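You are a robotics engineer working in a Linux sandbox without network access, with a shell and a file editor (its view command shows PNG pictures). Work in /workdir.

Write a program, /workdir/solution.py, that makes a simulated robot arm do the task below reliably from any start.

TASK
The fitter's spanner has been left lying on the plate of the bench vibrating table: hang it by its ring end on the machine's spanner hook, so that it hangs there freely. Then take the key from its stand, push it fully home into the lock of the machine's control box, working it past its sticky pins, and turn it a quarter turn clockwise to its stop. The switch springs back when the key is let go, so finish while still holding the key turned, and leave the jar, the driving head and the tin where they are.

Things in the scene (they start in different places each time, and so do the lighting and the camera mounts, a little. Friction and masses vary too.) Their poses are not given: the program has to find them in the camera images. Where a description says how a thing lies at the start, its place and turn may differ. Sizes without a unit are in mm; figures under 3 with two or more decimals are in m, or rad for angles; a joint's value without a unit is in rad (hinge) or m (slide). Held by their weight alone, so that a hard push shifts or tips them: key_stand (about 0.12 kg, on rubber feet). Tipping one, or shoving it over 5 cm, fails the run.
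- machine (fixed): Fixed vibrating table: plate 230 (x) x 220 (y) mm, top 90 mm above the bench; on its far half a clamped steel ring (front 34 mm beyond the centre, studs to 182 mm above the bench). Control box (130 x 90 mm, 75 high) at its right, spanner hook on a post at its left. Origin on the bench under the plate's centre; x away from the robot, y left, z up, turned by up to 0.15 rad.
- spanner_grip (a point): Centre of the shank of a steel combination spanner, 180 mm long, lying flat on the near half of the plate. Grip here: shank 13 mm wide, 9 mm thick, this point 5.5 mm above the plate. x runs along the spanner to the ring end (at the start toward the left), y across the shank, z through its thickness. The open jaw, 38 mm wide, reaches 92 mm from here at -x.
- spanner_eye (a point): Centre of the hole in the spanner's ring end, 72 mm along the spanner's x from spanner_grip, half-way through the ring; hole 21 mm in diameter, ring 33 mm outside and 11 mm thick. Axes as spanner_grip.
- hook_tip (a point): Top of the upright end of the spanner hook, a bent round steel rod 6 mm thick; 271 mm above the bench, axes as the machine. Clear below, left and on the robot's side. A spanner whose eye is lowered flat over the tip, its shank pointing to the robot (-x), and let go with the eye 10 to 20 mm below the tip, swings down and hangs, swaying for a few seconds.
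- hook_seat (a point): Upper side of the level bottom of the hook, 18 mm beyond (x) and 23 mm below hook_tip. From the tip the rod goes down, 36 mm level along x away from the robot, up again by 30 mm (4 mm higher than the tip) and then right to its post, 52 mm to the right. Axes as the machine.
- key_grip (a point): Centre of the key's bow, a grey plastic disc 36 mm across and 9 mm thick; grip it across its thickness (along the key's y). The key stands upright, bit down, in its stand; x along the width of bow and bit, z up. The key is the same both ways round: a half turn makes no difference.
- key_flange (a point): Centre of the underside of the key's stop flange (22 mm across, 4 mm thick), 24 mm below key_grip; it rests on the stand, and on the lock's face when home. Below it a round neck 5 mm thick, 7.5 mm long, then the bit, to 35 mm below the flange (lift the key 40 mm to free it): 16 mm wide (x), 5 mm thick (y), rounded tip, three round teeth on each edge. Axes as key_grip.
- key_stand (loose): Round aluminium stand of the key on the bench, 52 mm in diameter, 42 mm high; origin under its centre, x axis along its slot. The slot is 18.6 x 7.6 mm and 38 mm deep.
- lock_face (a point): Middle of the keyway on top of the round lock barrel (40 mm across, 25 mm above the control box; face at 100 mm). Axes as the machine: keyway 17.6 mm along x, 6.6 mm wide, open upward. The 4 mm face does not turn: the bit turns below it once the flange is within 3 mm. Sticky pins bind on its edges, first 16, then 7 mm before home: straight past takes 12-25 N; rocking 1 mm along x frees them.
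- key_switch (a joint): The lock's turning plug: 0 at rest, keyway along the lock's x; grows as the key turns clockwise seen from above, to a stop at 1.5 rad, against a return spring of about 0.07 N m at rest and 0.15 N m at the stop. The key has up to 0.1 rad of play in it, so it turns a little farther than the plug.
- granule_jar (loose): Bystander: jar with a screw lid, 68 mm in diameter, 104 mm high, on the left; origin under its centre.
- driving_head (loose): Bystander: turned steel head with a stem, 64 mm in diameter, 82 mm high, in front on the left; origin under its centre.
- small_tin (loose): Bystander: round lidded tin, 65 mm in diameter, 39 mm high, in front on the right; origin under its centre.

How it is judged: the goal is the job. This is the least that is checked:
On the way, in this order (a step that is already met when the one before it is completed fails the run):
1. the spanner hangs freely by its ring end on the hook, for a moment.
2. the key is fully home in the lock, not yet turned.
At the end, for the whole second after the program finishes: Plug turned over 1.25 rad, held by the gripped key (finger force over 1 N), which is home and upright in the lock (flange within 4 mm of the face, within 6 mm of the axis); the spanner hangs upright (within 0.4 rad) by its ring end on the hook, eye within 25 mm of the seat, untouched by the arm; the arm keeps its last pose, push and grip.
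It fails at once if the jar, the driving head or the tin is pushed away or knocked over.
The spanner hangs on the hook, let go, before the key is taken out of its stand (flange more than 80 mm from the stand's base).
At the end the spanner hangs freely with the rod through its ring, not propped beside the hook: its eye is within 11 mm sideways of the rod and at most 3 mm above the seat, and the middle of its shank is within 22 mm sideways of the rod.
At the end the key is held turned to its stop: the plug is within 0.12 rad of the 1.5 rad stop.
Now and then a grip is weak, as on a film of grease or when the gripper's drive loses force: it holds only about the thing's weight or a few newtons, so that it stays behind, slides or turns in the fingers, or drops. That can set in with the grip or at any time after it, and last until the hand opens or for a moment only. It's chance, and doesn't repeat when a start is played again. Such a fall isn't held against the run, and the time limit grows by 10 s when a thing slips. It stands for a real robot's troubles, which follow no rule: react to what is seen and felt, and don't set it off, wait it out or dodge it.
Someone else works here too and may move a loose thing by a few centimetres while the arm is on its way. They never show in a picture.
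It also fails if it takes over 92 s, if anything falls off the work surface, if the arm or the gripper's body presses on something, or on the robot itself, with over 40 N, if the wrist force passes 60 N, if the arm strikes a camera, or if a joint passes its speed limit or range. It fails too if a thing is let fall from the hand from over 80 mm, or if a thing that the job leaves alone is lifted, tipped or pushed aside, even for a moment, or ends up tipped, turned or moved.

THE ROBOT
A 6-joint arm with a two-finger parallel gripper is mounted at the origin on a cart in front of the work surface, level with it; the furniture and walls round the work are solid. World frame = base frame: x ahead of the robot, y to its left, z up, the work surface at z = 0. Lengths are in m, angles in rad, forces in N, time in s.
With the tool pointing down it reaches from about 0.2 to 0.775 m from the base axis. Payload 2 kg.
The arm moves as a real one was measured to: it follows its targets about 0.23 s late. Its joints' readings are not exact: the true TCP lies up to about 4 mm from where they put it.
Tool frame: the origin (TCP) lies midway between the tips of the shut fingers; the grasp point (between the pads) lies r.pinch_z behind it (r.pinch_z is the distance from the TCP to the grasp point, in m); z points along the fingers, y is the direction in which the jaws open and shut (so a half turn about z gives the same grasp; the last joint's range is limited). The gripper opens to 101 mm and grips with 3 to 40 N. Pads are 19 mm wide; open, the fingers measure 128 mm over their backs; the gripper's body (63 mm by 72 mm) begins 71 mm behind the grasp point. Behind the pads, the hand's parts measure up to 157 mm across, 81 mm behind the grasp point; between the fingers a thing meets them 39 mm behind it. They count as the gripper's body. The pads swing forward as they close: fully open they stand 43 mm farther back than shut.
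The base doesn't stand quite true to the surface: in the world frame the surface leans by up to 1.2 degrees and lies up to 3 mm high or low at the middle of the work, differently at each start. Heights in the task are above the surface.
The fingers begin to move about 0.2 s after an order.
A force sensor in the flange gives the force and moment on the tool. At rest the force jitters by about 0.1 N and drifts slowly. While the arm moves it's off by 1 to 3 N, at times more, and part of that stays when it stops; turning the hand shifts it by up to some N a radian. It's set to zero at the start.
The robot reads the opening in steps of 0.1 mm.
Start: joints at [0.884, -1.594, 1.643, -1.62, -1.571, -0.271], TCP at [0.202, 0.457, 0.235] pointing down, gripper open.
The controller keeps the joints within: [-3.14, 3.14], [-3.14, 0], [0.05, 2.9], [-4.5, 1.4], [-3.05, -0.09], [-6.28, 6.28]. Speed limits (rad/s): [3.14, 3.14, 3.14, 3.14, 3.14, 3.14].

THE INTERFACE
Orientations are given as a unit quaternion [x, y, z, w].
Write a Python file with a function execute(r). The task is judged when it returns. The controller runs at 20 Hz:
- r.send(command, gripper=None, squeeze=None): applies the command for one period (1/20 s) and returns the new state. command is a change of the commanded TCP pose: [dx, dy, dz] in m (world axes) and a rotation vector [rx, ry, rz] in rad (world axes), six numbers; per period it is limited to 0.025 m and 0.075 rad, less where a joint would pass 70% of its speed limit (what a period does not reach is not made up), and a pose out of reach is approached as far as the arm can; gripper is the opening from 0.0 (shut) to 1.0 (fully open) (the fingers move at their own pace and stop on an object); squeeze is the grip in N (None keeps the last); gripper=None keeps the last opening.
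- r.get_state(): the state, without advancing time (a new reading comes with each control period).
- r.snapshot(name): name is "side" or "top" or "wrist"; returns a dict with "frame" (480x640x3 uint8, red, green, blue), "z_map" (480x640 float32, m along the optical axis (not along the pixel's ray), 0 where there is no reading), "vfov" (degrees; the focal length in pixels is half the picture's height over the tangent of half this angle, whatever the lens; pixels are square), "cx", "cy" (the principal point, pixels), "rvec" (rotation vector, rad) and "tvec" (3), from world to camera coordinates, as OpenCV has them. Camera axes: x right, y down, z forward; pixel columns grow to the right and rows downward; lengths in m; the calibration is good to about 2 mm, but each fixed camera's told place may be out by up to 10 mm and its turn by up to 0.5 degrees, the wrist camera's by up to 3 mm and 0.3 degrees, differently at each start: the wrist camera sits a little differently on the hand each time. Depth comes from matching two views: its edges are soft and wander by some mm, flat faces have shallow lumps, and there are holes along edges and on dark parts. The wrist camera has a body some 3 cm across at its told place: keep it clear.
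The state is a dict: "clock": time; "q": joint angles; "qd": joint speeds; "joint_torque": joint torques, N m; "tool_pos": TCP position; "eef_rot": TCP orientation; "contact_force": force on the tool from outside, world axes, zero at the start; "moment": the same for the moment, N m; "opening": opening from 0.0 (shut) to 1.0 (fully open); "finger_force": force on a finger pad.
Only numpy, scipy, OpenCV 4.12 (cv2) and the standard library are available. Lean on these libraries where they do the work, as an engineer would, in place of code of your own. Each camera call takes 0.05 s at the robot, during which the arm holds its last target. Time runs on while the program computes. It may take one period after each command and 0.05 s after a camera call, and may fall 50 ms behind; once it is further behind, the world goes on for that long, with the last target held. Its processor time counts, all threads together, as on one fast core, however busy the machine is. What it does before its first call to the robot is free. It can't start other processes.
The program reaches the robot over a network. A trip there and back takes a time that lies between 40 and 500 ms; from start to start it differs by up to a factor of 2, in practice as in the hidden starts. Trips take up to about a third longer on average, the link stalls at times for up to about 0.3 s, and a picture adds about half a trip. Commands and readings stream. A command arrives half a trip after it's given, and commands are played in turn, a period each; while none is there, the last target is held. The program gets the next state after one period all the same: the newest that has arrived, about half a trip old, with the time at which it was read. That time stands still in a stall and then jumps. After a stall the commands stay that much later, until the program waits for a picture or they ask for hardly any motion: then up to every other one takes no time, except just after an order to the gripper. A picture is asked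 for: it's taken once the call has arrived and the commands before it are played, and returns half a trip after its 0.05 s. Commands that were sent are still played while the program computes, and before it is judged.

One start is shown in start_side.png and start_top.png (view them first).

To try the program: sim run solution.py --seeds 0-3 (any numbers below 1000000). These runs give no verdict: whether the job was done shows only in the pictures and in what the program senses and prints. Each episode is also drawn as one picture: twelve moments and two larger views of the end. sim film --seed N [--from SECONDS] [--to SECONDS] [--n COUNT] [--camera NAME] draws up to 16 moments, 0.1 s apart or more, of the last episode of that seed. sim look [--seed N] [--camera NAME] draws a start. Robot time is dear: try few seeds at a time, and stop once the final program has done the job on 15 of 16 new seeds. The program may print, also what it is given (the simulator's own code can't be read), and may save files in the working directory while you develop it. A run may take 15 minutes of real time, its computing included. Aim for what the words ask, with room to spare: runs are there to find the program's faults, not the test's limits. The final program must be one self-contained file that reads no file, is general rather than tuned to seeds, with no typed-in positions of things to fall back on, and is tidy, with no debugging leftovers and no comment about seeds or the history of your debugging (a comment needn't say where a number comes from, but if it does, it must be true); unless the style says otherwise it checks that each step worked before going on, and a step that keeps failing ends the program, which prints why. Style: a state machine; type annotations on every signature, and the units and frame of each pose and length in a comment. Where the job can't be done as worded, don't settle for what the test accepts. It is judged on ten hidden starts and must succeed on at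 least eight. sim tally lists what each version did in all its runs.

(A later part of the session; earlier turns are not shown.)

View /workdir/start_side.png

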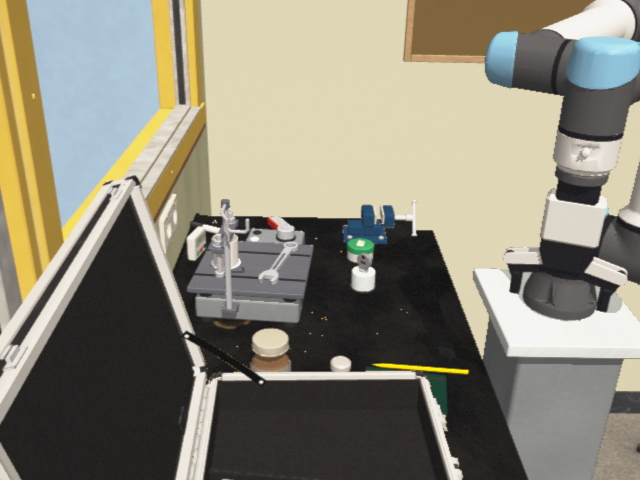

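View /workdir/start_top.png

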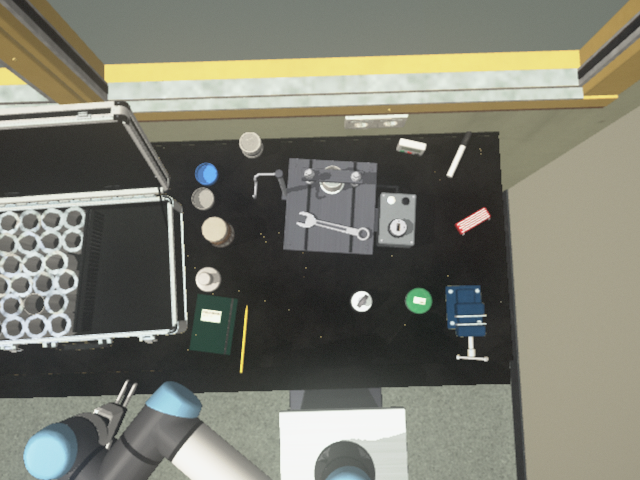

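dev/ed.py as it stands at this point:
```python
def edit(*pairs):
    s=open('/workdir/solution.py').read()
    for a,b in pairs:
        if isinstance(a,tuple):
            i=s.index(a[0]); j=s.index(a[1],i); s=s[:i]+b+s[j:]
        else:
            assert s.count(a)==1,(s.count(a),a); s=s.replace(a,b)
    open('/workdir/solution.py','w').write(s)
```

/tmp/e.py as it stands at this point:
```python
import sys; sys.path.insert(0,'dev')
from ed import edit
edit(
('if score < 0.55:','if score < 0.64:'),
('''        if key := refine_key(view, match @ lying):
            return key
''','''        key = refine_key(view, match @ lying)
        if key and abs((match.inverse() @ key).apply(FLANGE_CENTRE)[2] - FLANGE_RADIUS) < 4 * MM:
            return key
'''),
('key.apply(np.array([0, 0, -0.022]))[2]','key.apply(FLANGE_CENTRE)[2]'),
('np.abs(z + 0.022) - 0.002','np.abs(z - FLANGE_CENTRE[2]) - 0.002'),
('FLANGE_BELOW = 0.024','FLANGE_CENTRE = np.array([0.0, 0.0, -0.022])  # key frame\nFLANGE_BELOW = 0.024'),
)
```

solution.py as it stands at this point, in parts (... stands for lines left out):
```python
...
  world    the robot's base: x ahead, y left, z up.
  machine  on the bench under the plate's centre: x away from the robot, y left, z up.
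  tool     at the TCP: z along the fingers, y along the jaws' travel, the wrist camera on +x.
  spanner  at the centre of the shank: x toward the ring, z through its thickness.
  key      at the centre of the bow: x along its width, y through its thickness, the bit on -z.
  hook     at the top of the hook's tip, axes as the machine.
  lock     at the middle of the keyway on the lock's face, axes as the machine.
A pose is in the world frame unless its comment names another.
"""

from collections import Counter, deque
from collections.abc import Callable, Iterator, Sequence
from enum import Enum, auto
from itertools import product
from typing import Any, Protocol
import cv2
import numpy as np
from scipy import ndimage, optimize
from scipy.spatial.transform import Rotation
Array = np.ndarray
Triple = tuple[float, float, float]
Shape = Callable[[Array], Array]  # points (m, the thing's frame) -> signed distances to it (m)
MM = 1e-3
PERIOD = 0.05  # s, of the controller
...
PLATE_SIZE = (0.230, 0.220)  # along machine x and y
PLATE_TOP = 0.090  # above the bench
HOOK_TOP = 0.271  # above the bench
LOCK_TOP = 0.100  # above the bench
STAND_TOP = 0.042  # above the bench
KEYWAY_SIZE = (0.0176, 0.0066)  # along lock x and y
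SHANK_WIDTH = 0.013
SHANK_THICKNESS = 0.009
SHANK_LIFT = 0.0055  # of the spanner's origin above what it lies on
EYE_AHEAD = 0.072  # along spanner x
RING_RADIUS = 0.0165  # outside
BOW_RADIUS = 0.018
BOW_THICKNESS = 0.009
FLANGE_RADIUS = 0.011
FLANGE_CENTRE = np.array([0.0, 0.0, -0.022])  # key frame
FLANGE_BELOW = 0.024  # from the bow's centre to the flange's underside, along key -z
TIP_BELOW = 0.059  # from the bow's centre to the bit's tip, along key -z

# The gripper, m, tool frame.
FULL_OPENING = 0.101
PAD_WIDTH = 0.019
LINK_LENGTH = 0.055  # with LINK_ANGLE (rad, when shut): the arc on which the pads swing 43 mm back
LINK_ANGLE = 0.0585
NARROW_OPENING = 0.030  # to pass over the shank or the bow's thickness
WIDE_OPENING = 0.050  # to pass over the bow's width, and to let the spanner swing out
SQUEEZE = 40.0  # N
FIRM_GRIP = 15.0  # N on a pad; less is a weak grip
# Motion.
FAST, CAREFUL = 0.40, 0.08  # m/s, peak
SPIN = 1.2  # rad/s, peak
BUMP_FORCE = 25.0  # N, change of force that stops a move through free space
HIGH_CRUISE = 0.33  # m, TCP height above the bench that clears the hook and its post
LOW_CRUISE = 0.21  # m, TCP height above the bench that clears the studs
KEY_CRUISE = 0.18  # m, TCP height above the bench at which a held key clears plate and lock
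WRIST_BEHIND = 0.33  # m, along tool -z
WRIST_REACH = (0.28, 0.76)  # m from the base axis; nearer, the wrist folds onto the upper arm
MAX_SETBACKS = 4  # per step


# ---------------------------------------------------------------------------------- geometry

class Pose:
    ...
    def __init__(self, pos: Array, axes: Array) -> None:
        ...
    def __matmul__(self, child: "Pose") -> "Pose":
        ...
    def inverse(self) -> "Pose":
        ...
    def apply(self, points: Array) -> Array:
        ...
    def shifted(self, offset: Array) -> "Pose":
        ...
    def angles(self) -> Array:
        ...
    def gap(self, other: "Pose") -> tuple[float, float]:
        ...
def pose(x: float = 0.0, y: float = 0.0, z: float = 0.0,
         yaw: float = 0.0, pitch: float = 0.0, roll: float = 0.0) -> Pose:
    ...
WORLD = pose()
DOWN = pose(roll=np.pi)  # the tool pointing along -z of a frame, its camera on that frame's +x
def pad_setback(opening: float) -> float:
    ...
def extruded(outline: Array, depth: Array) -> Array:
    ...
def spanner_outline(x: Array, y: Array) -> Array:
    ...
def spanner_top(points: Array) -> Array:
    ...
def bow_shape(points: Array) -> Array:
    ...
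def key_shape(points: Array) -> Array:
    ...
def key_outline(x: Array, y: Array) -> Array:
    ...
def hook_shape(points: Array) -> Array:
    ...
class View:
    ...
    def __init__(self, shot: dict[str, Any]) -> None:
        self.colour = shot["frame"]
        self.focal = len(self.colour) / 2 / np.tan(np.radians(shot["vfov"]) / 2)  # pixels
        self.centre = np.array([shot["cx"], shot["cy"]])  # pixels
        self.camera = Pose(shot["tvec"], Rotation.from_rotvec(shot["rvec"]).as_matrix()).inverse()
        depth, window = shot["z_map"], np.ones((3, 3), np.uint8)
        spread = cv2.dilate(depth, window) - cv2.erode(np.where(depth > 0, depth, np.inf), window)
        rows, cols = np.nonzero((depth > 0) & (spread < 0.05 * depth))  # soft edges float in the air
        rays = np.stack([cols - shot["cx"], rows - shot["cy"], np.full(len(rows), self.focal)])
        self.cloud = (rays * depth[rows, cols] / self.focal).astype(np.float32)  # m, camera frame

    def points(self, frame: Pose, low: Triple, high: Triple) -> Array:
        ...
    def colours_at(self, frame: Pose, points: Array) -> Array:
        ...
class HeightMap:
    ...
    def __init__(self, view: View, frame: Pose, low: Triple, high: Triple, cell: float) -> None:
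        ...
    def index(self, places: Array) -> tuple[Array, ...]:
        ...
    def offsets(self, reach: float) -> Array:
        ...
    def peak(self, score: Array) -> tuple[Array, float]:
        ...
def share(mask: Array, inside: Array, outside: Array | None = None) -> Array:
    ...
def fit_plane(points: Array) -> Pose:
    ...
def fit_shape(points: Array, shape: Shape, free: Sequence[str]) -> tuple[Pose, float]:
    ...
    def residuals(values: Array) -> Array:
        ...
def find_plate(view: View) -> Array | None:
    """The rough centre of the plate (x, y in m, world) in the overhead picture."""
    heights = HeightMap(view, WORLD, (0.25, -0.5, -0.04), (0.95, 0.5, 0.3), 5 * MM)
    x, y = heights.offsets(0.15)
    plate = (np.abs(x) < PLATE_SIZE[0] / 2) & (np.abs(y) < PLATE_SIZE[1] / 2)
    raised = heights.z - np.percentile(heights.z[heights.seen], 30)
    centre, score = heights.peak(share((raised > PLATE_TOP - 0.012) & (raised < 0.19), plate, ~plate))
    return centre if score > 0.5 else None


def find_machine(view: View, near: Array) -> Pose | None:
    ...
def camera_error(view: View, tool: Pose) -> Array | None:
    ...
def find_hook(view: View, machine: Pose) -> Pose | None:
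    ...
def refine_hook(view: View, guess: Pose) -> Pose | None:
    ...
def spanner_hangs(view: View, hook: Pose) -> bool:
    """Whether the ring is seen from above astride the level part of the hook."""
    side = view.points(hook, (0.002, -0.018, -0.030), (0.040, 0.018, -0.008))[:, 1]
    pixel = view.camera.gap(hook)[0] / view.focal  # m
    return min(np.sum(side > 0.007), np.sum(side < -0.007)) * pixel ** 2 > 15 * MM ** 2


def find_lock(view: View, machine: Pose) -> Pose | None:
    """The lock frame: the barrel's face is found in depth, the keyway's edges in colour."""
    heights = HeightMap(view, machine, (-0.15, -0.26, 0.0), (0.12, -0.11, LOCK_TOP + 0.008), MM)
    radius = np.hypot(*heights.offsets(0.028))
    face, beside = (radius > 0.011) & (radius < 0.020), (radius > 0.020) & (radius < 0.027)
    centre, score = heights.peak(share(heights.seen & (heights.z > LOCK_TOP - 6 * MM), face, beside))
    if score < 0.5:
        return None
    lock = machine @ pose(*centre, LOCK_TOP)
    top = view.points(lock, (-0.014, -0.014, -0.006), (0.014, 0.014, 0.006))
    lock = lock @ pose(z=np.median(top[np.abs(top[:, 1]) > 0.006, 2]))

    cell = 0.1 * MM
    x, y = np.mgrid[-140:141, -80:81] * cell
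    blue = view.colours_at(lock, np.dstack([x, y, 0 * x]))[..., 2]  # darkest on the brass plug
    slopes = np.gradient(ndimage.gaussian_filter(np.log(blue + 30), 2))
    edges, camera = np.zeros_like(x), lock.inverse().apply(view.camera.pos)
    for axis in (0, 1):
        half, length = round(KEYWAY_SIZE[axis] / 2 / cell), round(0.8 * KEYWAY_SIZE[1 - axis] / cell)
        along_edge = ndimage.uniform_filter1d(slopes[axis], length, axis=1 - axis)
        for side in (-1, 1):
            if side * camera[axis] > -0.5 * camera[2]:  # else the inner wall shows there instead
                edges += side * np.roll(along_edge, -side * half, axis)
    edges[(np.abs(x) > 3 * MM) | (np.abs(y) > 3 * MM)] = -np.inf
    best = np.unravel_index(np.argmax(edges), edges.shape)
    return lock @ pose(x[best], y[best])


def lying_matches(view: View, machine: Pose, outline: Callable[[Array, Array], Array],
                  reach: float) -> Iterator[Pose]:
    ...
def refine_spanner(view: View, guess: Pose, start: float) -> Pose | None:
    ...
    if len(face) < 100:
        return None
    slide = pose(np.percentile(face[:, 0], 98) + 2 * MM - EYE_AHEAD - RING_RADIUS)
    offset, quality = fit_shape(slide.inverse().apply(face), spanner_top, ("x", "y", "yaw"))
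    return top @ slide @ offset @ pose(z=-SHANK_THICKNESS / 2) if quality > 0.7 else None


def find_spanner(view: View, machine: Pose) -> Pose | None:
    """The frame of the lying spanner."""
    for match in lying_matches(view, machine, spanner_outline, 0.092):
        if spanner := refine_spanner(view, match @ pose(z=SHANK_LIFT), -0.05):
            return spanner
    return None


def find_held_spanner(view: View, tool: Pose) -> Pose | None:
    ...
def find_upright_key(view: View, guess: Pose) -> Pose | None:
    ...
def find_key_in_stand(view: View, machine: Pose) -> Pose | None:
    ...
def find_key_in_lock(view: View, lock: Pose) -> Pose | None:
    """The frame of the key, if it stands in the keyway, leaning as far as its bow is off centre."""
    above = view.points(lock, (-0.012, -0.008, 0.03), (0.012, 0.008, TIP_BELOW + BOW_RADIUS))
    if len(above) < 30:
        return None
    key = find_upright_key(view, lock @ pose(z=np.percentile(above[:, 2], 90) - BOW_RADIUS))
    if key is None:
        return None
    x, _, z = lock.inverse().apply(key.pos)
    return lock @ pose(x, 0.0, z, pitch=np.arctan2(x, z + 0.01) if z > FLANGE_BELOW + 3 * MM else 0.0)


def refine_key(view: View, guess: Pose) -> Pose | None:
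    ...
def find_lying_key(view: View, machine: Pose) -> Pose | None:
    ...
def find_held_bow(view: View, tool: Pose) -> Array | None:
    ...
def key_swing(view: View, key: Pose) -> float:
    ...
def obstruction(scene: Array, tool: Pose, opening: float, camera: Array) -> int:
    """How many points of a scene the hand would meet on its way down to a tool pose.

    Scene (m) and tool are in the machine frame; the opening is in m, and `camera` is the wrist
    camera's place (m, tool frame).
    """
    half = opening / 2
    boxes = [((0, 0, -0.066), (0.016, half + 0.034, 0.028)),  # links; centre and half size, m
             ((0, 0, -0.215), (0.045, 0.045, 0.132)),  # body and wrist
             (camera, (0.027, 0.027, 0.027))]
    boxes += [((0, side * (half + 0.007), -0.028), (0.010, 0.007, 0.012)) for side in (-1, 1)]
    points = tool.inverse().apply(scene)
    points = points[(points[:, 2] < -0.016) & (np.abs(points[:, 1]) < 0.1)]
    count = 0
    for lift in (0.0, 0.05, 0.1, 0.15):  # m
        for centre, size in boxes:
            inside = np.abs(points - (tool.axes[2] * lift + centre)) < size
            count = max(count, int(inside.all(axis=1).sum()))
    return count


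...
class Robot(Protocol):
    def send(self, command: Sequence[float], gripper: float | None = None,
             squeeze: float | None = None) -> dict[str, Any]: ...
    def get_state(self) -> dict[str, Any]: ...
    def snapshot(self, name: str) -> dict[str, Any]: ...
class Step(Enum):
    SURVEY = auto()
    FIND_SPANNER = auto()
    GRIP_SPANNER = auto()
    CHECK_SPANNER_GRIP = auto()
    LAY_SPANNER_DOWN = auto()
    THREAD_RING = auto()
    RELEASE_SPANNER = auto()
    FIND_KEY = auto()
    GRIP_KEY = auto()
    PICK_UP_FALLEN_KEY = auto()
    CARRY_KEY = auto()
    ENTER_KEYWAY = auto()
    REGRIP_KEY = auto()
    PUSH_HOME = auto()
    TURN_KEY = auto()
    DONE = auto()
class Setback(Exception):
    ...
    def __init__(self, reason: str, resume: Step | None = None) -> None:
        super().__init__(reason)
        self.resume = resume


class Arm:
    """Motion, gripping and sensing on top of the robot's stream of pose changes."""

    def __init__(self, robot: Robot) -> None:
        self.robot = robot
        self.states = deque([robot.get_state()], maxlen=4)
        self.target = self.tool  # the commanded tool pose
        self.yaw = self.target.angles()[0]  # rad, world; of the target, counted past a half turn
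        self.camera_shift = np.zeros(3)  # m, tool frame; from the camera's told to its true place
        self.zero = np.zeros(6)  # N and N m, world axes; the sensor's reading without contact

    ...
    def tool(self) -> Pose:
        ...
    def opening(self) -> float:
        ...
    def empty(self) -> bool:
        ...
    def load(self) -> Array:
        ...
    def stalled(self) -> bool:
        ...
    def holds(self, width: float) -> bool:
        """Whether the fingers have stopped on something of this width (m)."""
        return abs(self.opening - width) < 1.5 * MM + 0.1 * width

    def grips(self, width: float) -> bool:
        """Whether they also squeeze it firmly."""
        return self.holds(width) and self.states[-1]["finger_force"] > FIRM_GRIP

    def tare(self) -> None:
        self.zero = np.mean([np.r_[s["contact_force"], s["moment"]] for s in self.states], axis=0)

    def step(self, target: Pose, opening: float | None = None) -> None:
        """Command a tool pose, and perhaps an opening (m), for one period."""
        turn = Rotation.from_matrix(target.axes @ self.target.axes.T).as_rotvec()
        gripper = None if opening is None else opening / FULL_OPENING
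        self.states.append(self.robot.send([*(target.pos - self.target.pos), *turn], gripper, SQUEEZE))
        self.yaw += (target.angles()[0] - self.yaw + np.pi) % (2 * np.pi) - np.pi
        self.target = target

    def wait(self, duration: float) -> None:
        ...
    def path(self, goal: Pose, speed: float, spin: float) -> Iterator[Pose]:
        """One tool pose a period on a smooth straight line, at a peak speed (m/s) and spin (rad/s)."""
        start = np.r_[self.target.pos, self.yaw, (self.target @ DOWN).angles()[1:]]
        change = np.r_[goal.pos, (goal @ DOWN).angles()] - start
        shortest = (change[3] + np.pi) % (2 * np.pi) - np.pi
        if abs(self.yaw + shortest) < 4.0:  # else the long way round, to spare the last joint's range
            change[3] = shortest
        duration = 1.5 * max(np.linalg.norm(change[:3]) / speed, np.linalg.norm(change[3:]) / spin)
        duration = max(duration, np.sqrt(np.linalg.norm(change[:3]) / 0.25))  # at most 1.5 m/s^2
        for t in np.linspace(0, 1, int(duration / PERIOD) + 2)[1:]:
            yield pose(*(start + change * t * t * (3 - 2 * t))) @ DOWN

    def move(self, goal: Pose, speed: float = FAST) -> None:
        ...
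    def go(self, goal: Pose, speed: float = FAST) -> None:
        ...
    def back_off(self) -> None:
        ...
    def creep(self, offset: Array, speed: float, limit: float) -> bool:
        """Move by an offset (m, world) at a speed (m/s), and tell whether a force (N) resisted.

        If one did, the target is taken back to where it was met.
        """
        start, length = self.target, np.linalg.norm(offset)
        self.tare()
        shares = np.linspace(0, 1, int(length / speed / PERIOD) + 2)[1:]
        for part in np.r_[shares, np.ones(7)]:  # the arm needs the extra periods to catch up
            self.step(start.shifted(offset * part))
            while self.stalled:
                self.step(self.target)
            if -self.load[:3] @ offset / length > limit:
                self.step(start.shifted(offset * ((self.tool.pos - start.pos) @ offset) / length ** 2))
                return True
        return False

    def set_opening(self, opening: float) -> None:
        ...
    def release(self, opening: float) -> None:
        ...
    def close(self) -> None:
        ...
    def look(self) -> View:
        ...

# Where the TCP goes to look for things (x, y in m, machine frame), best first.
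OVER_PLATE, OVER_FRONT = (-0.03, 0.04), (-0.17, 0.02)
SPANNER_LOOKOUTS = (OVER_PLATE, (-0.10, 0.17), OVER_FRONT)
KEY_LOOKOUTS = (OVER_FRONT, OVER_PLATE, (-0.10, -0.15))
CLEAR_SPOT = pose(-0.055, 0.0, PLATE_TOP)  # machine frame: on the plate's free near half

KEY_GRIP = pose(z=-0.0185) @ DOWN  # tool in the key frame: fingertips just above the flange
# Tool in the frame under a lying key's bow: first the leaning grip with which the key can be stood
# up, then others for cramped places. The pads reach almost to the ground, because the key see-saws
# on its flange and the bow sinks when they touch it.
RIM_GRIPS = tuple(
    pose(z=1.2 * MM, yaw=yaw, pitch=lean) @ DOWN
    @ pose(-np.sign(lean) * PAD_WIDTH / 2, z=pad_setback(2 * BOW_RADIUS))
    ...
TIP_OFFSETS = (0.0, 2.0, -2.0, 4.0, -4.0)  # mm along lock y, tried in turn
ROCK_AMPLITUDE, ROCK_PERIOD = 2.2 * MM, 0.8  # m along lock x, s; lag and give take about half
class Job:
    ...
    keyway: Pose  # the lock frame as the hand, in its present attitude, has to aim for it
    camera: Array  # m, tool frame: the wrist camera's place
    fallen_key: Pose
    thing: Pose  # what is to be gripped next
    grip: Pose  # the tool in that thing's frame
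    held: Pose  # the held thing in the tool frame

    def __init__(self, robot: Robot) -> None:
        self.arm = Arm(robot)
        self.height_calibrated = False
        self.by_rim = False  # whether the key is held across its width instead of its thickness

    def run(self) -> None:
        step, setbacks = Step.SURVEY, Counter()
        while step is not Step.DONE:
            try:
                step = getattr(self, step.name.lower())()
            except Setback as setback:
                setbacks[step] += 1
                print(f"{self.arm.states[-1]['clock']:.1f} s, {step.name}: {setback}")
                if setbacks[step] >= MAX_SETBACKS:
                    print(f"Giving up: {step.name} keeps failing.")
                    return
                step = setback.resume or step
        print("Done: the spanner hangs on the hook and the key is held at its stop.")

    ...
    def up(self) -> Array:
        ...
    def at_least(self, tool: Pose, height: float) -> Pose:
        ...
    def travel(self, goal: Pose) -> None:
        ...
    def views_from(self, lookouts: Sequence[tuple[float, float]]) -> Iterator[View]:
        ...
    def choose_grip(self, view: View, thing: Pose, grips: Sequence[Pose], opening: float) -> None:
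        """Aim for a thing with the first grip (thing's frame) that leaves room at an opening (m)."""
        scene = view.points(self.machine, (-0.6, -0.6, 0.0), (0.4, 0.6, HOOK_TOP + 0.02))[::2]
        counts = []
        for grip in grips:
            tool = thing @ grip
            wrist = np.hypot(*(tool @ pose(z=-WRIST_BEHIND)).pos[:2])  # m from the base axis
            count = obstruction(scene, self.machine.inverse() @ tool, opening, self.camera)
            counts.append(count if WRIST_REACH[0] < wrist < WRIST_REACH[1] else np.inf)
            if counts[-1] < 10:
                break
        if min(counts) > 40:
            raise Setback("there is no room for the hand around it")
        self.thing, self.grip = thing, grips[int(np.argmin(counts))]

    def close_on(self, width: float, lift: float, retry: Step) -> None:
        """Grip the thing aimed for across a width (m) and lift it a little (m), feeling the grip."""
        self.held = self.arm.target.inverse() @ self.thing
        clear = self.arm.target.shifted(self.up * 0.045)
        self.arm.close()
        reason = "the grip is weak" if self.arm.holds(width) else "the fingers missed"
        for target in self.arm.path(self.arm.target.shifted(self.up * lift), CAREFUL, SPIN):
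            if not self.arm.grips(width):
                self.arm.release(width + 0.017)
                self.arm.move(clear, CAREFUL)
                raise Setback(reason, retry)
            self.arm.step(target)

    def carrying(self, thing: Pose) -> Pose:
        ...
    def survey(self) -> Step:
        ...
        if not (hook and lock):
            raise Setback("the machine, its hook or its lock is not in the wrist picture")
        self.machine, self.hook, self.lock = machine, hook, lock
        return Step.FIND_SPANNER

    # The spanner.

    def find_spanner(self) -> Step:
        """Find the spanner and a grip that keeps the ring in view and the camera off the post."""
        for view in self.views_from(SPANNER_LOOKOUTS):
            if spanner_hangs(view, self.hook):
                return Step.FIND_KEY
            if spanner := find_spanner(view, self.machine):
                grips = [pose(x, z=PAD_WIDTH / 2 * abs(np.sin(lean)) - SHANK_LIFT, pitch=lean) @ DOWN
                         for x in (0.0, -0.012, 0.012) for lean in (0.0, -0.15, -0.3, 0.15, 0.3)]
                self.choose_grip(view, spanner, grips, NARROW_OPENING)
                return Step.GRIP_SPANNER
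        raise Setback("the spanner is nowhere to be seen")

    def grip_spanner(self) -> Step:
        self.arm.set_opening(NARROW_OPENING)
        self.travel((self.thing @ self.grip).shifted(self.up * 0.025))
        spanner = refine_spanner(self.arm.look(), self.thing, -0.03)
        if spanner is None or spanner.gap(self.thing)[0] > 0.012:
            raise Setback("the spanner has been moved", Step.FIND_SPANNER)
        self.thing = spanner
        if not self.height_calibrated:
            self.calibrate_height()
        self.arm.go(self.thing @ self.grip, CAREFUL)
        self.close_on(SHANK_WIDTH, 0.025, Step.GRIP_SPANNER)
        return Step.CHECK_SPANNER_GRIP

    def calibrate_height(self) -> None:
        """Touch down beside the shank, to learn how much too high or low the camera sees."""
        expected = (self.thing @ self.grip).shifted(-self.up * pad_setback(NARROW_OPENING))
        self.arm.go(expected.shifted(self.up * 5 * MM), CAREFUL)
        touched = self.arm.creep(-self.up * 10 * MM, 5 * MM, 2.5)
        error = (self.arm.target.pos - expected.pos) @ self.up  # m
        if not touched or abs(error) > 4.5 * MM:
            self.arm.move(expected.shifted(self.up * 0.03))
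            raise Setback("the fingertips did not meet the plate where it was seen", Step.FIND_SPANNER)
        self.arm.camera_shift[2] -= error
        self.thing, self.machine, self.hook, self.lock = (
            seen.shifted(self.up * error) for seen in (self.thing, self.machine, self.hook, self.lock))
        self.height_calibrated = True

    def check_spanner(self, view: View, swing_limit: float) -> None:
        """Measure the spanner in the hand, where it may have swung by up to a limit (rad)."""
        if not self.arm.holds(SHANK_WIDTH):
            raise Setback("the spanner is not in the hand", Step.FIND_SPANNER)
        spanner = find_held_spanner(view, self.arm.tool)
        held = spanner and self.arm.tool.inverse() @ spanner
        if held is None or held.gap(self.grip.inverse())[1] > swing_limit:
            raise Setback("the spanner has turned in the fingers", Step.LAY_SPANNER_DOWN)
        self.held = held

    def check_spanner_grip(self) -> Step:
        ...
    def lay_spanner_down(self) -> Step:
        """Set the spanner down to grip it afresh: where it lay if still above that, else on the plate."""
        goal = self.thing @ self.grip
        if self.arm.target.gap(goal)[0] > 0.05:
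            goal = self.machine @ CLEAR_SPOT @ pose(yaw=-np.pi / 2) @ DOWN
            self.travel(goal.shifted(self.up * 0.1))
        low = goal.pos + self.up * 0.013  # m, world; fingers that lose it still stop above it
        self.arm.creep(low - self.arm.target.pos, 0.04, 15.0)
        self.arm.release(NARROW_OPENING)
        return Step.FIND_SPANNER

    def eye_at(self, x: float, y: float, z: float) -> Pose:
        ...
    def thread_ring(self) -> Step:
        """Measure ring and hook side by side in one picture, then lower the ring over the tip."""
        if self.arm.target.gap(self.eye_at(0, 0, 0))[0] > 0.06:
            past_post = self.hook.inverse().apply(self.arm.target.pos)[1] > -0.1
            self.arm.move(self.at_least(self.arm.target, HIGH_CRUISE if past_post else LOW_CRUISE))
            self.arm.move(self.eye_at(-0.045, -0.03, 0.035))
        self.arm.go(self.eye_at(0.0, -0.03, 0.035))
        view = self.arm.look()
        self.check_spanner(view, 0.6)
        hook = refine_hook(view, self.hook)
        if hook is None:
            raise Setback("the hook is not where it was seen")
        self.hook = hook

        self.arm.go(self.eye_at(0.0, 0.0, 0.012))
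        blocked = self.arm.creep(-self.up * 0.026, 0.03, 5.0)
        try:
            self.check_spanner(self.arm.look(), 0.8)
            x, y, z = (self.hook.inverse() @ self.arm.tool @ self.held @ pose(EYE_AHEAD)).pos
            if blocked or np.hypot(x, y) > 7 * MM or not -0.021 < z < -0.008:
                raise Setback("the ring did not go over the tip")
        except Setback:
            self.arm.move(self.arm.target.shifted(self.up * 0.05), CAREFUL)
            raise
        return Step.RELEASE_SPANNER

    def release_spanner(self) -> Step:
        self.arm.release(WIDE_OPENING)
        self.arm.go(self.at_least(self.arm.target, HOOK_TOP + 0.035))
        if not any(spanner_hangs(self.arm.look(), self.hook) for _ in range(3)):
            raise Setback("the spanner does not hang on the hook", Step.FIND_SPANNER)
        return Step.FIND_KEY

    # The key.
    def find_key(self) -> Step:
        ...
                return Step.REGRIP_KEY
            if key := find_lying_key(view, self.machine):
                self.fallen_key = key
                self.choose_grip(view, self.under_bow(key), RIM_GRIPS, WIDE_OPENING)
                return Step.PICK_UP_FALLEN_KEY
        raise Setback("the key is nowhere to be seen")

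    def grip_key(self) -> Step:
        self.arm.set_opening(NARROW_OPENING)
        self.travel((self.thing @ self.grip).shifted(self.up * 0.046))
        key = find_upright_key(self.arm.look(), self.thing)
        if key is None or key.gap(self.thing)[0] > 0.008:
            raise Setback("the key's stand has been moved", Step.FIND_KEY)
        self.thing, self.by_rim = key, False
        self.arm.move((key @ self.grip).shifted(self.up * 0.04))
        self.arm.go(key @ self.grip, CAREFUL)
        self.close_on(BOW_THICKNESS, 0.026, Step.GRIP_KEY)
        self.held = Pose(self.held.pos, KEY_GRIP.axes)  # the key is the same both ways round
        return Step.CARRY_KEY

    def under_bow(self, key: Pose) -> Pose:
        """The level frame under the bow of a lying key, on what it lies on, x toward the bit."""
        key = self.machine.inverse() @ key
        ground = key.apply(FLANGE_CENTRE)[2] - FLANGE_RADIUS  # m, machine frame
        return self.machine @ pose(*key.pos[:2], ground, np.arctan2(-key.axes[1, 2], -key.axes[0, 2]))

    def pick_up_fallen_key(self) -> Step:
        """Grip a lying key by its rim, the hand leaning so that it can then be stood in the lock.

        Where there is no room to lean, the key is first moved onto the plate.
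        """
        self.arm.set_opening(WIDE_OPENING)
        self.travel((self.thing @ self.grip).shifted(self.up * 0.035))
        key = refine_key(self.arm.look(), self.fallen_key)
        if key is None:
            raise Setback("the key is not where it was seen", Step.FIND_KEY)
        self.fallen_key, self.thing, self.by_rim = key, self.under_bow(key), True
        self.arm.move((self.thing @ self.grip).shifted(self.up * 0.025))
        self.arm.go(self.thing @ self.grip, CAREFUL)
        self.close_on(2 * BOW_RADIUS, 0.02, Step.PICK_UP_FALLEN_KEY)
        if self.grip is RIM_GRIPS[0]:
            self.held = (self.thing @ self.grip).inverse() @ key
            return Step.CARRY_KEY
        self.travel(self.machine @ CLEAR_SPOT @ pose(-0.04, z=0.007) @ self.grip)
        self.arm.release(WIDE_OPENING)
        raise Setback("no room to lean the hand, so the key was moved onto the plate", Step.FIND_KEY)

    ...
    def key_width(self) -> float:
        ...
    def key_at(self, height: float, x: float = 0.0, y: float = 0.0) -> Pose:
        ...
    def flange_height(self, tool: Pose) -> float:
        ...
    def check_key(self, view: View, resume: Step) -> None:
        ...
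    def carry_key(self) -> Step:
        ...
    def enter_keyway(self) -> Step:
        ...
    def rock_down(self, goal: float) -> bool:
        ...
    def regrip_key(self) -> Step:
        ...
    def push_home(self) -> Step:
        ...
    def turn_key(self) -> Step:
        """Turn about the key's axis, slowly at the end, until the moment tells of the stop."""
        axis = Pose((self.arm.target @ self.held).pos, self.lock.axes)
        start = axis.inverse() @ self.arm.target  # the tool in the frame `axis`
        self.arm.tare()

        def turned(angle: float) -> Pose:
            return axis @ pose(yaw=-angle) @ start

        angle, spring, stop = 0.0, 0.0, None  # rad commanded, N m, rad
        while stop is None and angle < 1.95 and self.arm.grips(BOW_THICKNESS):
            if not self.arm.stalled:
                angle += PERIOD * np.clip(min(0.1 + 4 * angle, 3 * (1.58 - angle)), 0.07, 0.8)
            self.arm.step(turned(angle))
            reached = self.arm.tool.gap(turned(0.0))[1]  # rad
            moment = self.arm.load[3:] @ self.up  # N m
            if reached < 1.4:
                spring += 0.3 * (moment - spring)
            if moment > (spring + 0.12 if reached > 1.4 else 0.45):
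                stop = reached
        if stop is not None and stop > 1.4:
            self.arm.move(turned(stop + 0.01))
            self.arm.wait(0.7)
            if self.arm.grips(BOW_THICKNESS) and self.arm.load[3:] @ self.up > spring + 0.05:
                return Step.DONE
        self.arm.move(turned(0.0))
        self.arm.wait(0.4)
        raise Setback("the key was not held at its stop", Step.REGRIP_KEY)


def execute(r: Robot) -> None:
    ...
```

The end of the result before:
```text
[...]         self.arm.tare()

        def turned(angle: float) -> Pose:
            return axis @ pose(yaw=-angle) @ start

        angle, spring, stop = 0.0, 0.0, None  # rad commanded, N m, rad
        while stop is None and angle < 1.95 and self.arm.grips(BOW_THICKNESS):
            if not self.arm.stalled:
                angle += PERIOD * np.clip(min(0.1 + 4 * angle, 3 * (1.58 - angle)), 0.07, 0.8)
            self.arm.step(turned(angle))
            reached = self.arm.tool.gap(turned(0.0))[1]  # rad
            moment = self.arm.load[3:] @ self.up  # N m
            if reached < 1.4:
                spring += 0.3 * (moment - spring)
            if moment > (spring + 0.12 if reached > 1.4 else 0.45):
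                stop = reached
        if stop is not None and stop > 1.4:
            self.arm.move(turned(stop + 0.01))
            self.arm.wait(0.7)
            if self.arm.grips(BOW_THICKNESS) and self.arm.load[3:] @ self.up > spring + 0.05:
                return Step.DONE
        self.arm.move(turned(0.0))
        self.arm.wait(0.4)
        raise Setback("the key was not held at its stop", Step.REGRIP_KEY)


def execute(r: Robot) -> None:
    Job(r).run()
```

```bash
cd /workdir; cat > /tmp/e.py <<'E'
import sys; sys.path.insert(0,'dev')
from ed import edit
edit(
('def find_spanner(view: View, machine: Pose)','def find_lying_spanner(view: View, machine: Pose)'),
(('            if spanner := find_spanner(view','                return Step.GRIP_SPANNER'),'''            if spanner := find_lying_spanner(view, self.machine):
                self.choose_grip(view, spanner, SHANK_GRIPS, NARROW_OPENING)
'''),
('''KEY_GRIP = pose(z=-0.0185)''','''# Tool in the spanner frame, best first: shifted along the shank (m) and leaning (rad) if need be.
SHANK_GRIPS = tuple(pose(x, z=PAD_WIDTH / 2 * abs(np.sin(lean)) - SHANK_LIFT, pitch=lean) @ DOWN
                    for x, lean in product((0.0, -0.012, 0.012), (0.0, -0.15, -0.3, 0.15, 0.3)))
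KEY_GRIP = pose(z=-0.0185)'''),
(('    boxes = [((0, 0, -0.066)','    points = tool.inverse()'),'''    boxes = [((0, 0, -0.070), (0.016, half + 0.034, 0.023)),  # links; centre, half size (m, tool)
             ((0, 0, -0.215), (0.045, 0.045, 0.132)),  # body and wrist
             (camera, (0.027, 0.027, 0.027))]
    for side in (-1, 1):
        boxes += [((0, side * (half + 0.007), -0.028), (0.010, 0.007, 0.012)),  # pad
                  ((0, side * (half + 0.011), -0.042), (0.010, 0.011, 0.006))]  # knuckle
'''),
('''            raise Setback("the spanner is not in the hand", Step.FIND_SPANNER)
''','''            resume = Step.FIND_SPANNER if self.arm.empty else Step.LAY_SPANNER_DOWN
            raise Setback("the spanner's shank is not in the hand", resume)
'''),
('''        if stop is not None and stop > 1.4:
''','''        if stop is not None and stop > PLUG_STOP - 0.02:
'''),
('''# The gripper, m, tool frame.''','''PLUG_STOP = 1.5  # rad; the key's play makes the hand turn a little farther

# The gripper, m, tool frame.'''),
("TIP_BELOW = 0.059  # from the bow's centre to the bit's tip, along key -z\n\n","TIP_BELOW = 0.059  # from the bow's centre to the bit's tip, along key -z\n"),
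('WRIST_BEHIND = 0.33  # m, along tool -z','WRIST_BEHIND = 0.33  # m along tool -z, roughly'),
('  # soft edges float in the air\n','  # drop soft edges\n'),
('''    centre, score = heights.peak(share((raised > PLATE_TOP - 0.012) & (raised < 0.19), plate, ~plate))
''','''    level = (raised > PLATE_TOP - 0.012) & (raised < 0.19)  # plate, clamp and studs
    centre, score = heights.peak(share(level, plate, ~plate))
'''),
('''    centre, score = heights.peak(share(heights.seen & (heights.z > LOCK_TOP - 6 * MM), face, beside))
''','''    level = heights.seen & (heights.z > LOCK_TOP - 6 * MM)
    centre, score = heights.peak(share(level, face, beside))
'''),
('''        half, length = round(KEYWAY_SIZE[axis] / 2 / cell), round(0.8 * KEYWAY_SIZE[1 - axis] / cell)
''','''        half = round(KEYWAY_SIZE[axis] / 2 / cell)  # cells
        length = round(0.8 * KEYWAY_SIZE[1 - axis] / cell)  # cells
'''),
('''    return lock @ pose(x, 0.0, z, pitch=np.arctan2(x, z + 0.01) if z > FLANGE_BELOW + 3 * MM else 0.0)
''','''    lean = np.arctan2(x, z + 0.01) if z > FLANGE_BELOW + 3 * MM else 0.0  # rad; none when home
    return lock @ pose(x, 0.0, z, pitch=lean)
'''),
('''        self.states.append(self.robot.send([*(target.pos - self.target.pos), *turn], gripper, SQUEEZE))
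''','''        command = [*(target.pos - self.target.pos), *turn]
        self.states.append(self.robot.send(command, gripper=gripper, squeeze=SQUEEZE))
'''),
('"""One tool pose a period on a smooth straight line, at a peak speed (m/s) and spin (rad/s)."""','"""A tool pose per period on a smooth line, at a peak speed (m/s) and spin (rad/s)."""'),
("  # else the long way round, to spare the last joint's range","  # rad; else go the long way, for the last joint's range"),
('''                self.step(start.shifted(offset * ((self.tool.pos - start.pos) @ offset) / length ** 2))
''','''                reached = (self.tool.pos - start.pos) @ offset / length ** 2
                self.step(start.shifted(offset * reached))
'''),
('"""Aim for a thing with the first grip (thing\'s frame) that leaves room at an opening (m)."""','"""Aim for a thing with the first grip (its frame) that has room at an opening (m)."""'),
('"""Grip the thing aimed for across a width (m) and lift it a little (m), feeling the grip."""','"""Grip the thing aimed for across a width (m) and lift it (m), feeling the grip."""'),
('"the fingertips did not meet the plate where it was seen"','"the surface is not felt where it was seen"'),
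('''        self.thing, self.machine, self.hook, self.lock = (
            seen.shifted(self.up * error) for seen in (self.thing, self.machine, self.hook, self.lock))
''','''        seen = (self.thing, self.machine, self.hook, self.lock)
        self.thing, self.machine, self.hook, self.lock = [p.shifted(self.up * error) for p in seen]
'''),
('"""Set the spanner down to grip it afresh: where it lay if still above that, else on the plate."""','"""Set the spanner down to grip it afresh: where it lay if that is near, or on the plate."""'),
('''        return self.machine @ pose(*key.pos[:2], ground, np.arctan2(-key.axes[1, 2], -key.axes[0, 2]))
''','''        yaw = np.arctan2(-key.axes[1, 2], -key.axes[0, 2])
        return self.machine @ pose(*key.pos[:2], ground, yaw)
'''),
('"no room to lean the hand, so the key was moved onto the plate"','"no room to lean the hand; the key is now on the plate"'),
('''    def grip_spanner(self) -> Step:
''','''    def grip_spanner(self) -> Step:
        """Look again from 25 mm above the spanner, then grip its shank."""
'''),
('''    def release_spanner(self) -> Step:
''','''    def release_spanner(self) -> Step:
        """Let the spanner swing down, and see that its ring stays on the hook."""
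'''),
('''    def grip_key(self) -> Step:
''','''    def grip_key(self) -> Step:
        """Look again from just above the bow, then grip it across its thickness."""
'''),
('''    def run(self) -> None:
''','''    def run(self) -> None:
        """Carry out each step by the method of its name, until done or a step keeps failing."""
'''),
('''    def tare(self) -> None:
''','''    def tare(self) -> None:
        """Take the last few readings of the force sensor as its zero."""
'''),
('''        self.arm.go(self.eye_at(0.0, 0.0, 0.012))
        blocked = self.arm.creep(-self.up * 0.026, 0.03, 5.0)
''','''        self.arm.go(self.eye_at(0.0, 0.0, 0.012))
        blocked = self.arm.creep(-self.up * 0.026, 0.03, 5.0)  # to 14 mm below the tip
'''),
("""A pose is in the world frame unless its comment names another.
""","""A pose is in the world frame unless its comment names another. In `frame @ pose(...)`, and in a box
or height map taken in a frame, the figures are in m and rad in that frame.
"""),
('''    def __init__(self, robot: Robot) -> None:
        self.robot = robot''','''    def __init__(self, robot: Robot) -> None:
        self.robot = robot'''),
)
E
python3 /tmp/e.py; awk 'length>100{print FNR": "$0}' solution.py
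cat > dev/t8.py <<'E'
exec(open('dev/ld.py').read())
for n in (93254,66737,95607,77366,66931,85237):
  d=load(n)
  print(n,[(w['tag'][:8],int(spanner_hangs(V(w),G(w,'hook')))) for w in d if w['tag'] in('find_key','find_spanner','release_spanner')])
E
python3 dev/t8.py; sim run solution.py --seeds 100-103
```

```text
93254 [('find_spa', 0), ('release_', 1), ('find_key', 0), ('find_key', 0)]
66737 [('find_spa', 0), ('release_', 1), ('find_key', 0), ('find_key', 0), ('find_key', 0), ('find_key', 0), ('find_key', 0), ('find_key', 0), ('find_key', 0), ('find_key', 0), ('find_key', 0), ('find_key', 0), ('find_key', 0), ('find_key', 0), ('find_key', 0)]
95607 [('find_spa', 0), ('release_', 1), ('find_key', 0), ('find_key', 0), ('find_key', 0), ('find_key', 1)]
77366 [('find_spa', 0), ('find_spa', 0), ('find_spa', 0), ('find_spa', 0), ('release_', 0), ('release_', 1), ('find_key', 0)]
66931 [('find_spa', 0), ('find_spa', 0), ('find_spa', 0), ('release_', 1), ('find_key', 0)]
85237 [('find_spa', 0), ('find_spa', 0), ('find_spa', 0), ('release_', 1), ('find_key', 0)]
seed 100: ran (51.42 s, 0.24 s of it while the program computed)
  peaks (forces smoothed over 0.04 s; joint_speed as a share of its limit): {'wrist_N': 16.08, 'joint_speed': 0.33}
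  printed:
    39.5 s, PUSH_HOME: the key has slipped in the fingers
    Done: the spanner hangs on the hook and the key is held at its stop.
seed 101: ran (53.46 s, 0.24 s of it while the program computed)
  peaks (forces smoothed over 0.04 s; joint_speed as a share of its limit): {'wrist_N': 16.41, 'joint_speed': 0.42}
  printed:
    Done: the spanner hangs on the hook and the key is held at its stop.
seed 102: ran (47.04 s, 0.25 s of it while the program computed)
  peaks (forces smoothed over 0.04 s; joint_speed as a share of its limit): {'wrist_N': 15.11, 'joint_speed': 0.42}
  printed:
    Done: the spanner hangs on the hook and the key is held at its stop.
seed 103: ran (49.05 s, 0.25 s of it while the program computed)
  peaks (forces smoothed over 0.04 s; joint_speed as a share of its limit): {'wrist_N': 19.72, 'joint_speed': 0.42}
  printed:
    Done: the spanner hangs on the hook and the key is held at its stop.
seed 100 drawn, picture: /workdir/pics/film_26_100.png
seed 101 drawn, picture: /workdir/pics/film_26_101.png
seed 102 drawn, picture: /workdir/pics/film_26_102.png
seed 103 drawn, picture: /workdir/pics/film_26_103.png
4 run
```

```bash
cd /workdir; cat > dev/t8.py <<'E'
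exec(open('dev/ld.py').read())
import glob
for f in sorted(glob.glob('data/r*.pkl')):
  d=load(f[6:11]); out=[]
  for i,w in enumerate(d):
    if w['tag'] in('find_key','find_spanner','release_spanner'):
        v=V(w); h=G(w,'hook'); c=h.inverse().apply(v.camera.pos)
        if c[0]<-0.05: continue
        px=v.camera.gap(h)[0]/v.focal
        r=[]
        for lo,hi in (((0.002,-.018,-.030),(.04,.018,-.008)),((-0.008,-.02,-.040),(.04,.02,-.005))):
            s=v.points(h,lo,hi)[:,1]; r.append((int((s>.006).sum()*px**2*1e6),int((s<-.006).sum()*px**2*1e6)))
        out.append('%s y%d %s'%(w['tag'][:8],c[1]*1000,r))
  print(f[6:11],*out[:5],sep=' | ')
E
python3 dev/t8.py
```

```text
01134 | find_spa y-144 [(0, 0), (4, 0)] | release_ y-16 [(32, 63), (86, 113)]
17952 | find_spa y-142 [(2, 0), (7, 0)] | find_spa y-142 [(1, 0), (7, 0)] | release_ y-16 [(35, 42), (77, 95)]
25296 | find_spa y-147 [(0, 0), (1, 0)] | release_ y-18 [(61, 112), (83, 120)]
44804 | find_spa y-146 [(0, 0), (2, 0)] | release_ y-17 [(31, 64), (85, 109)]
66737 | find_spa y-143 [(0, 0), (2, 0)] | release_ y-15 [(36, 51), (92, 123)] | find_key y-143 [(5, 177), (10, 240)] | find_key y-333 [(0, 0), (0, 0)] | find_key y-143 [(6, 176), (13, 233)]
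66931 | find_spa y-141 [(0, 0), (6, 0)] | find_spa y-141 [(4, 0), (12, 0)] | find_spa y-11 [(0, 0), (0, 0)] | release_ y-15 [(77, 61), (128, 83)]
70397 | find_spa y-143 [(1, 0), (8, 0)] | release_ y-15 [(124, 55), (191, 63)]
77366 | find_spa y-140 [(5, 0), (25, 0)] | find_spa y-140 [(9, 0), (21, 0)] | find_spa y-140 [(1, 0), (9, 0)] | find_spa y-10 [(0, 0), (2, 0)] | release_ y-16 [(31, 8), (93, 55)]
85237 | find_spa y-145 [(0, 0), (1, 0)] | find_spa y-145 [(0, 0), (0, 0)] | find_spa y-15 [(0, 0), (0, 0)] | release_ y-15 [(88, 97), (120, 121)]
93051 | find_spa y-146 [(1, 0), (2, 0)] | release_ y-17 [(31, 57), (77, 111)]
93254 | find_spa y-145 [(0, 0), (2, 0)] | release_ y-17 [(27, 49), (87, 115)]
95607 | find_spa y-147 [(1, 0), (5, 0)] | release_ y-18 [(80, 40), (158, 72)] | find_key y-147 [(61, 114), (70, 150)]
```

```bash
cd /workdir; cat > /tmp/e.py <<'E'
import sys; sys.path.insert(0,'dev')
from ed import edit
edit(
('(0.002, -0.018, -0.030), (0.040, 0.018, -0.008)','(-0.008, -0.020, -0.040), (0.040, 0.020, -0.005)'),
('min(np.sum(side > 0.007), np.sum(side < -0.007)) * pixel ** 2 > 15 * MM ** 2','min(np.sum(side > 0.006), np.sum(side < -0.006)) * pixel ** 2 > 20 * MM ** 2'),
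)
E
python3 /tmp/e.py; sim run solution.py --seeds 200-203 | grep -v drawn; sim run solution.py --seeds 204-207 | grep -v drawn
```

```text
seed 200: ran (47.96 s, 0.23 s of it while the program computed)
  peaks (forces smoothed over 0.04 s; joint_speed as a share of its limit): {'wrist_N': 14.14, 'joint_speed': 0.42}
  printed:
    Done: the spanner hangs on the hook and the key is held at its stop.
seed 201: ran (48.72 s, 0.25 s of it while the program computed)
  peaks (forces smoothed over 0.04 s; joint_speed as a share of its limit): {'wrist_N': 16.64, 'joint_speed': 0.35}
  printed:
    Done: the spanner hangs on the hook and the key is held at its stop.
seed 202: ran (46.88 s, 0.23 s of it while the program computed)
  peaks (forces smoothed over 0.04 s; joint_speed as a share of its limit): {'wrist_N': 15.2, 'joint_speed': 0.42}
  printed:
    Done: the spanner hangs on the hook and the key is held at its stop.
seed 203: ran (51.54 s, 0.24 s of it while the program computed)
  peaks (forces smoothed over 0.04 s; joint_speed as a share of its limit): {'wrist_N': 16.8, 'joint_speed': 0.42}
  printed:
    29.1 s, GRIP_KEY: the grip is weak
    Done: the spanner hangs on the hook and the key is held at its stop.
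4 run
seed 204: ran (46.13 s, 0.24 s of it while the program computed)
  peaks (forces smoothed over 0.04 s; joint_speed as a share of its limit): {'wrist_N': 13.75, 'joint_speed': 0.44}
  printed:
    Done: the spanner hangs on the hook and the key is held at its stop.
seed 205: ran (47.14 s, 0.24 s of it while the program computed)
  peaks (forces smoothed over 0.04 s; joint_speed as a share of its limit): {'wrist_N': 13.93, 'joint_speed': 0.42}
  printed:
    Done: the spanner hangs on the hook and the key is held at its stop.
seed 206: ran (51.38 s, 0.25 s of it while the program computed)
  peaks (forces smoothed over 0.04 s; joint_speed as a share of its limit): {'wrist_N': 13.66, 'joint_speed': 0.42}
  printed:
    29.5 s, GRIP_KEY: the grip is weak
    Done: the spanner hangs on the hook and the key is held at its stop.
seed 207: ran (45.88 s, 0.25 s of it while the program computed)
  peaks (forces smoothed over 0.04 s; joint_speed as a share of its limit): {'wrist_N': 13.37, 'joint_speed': 0.34}
  printed:
    Done: the spanner hangs on the hook and the key is held at its stop.
4 run
```

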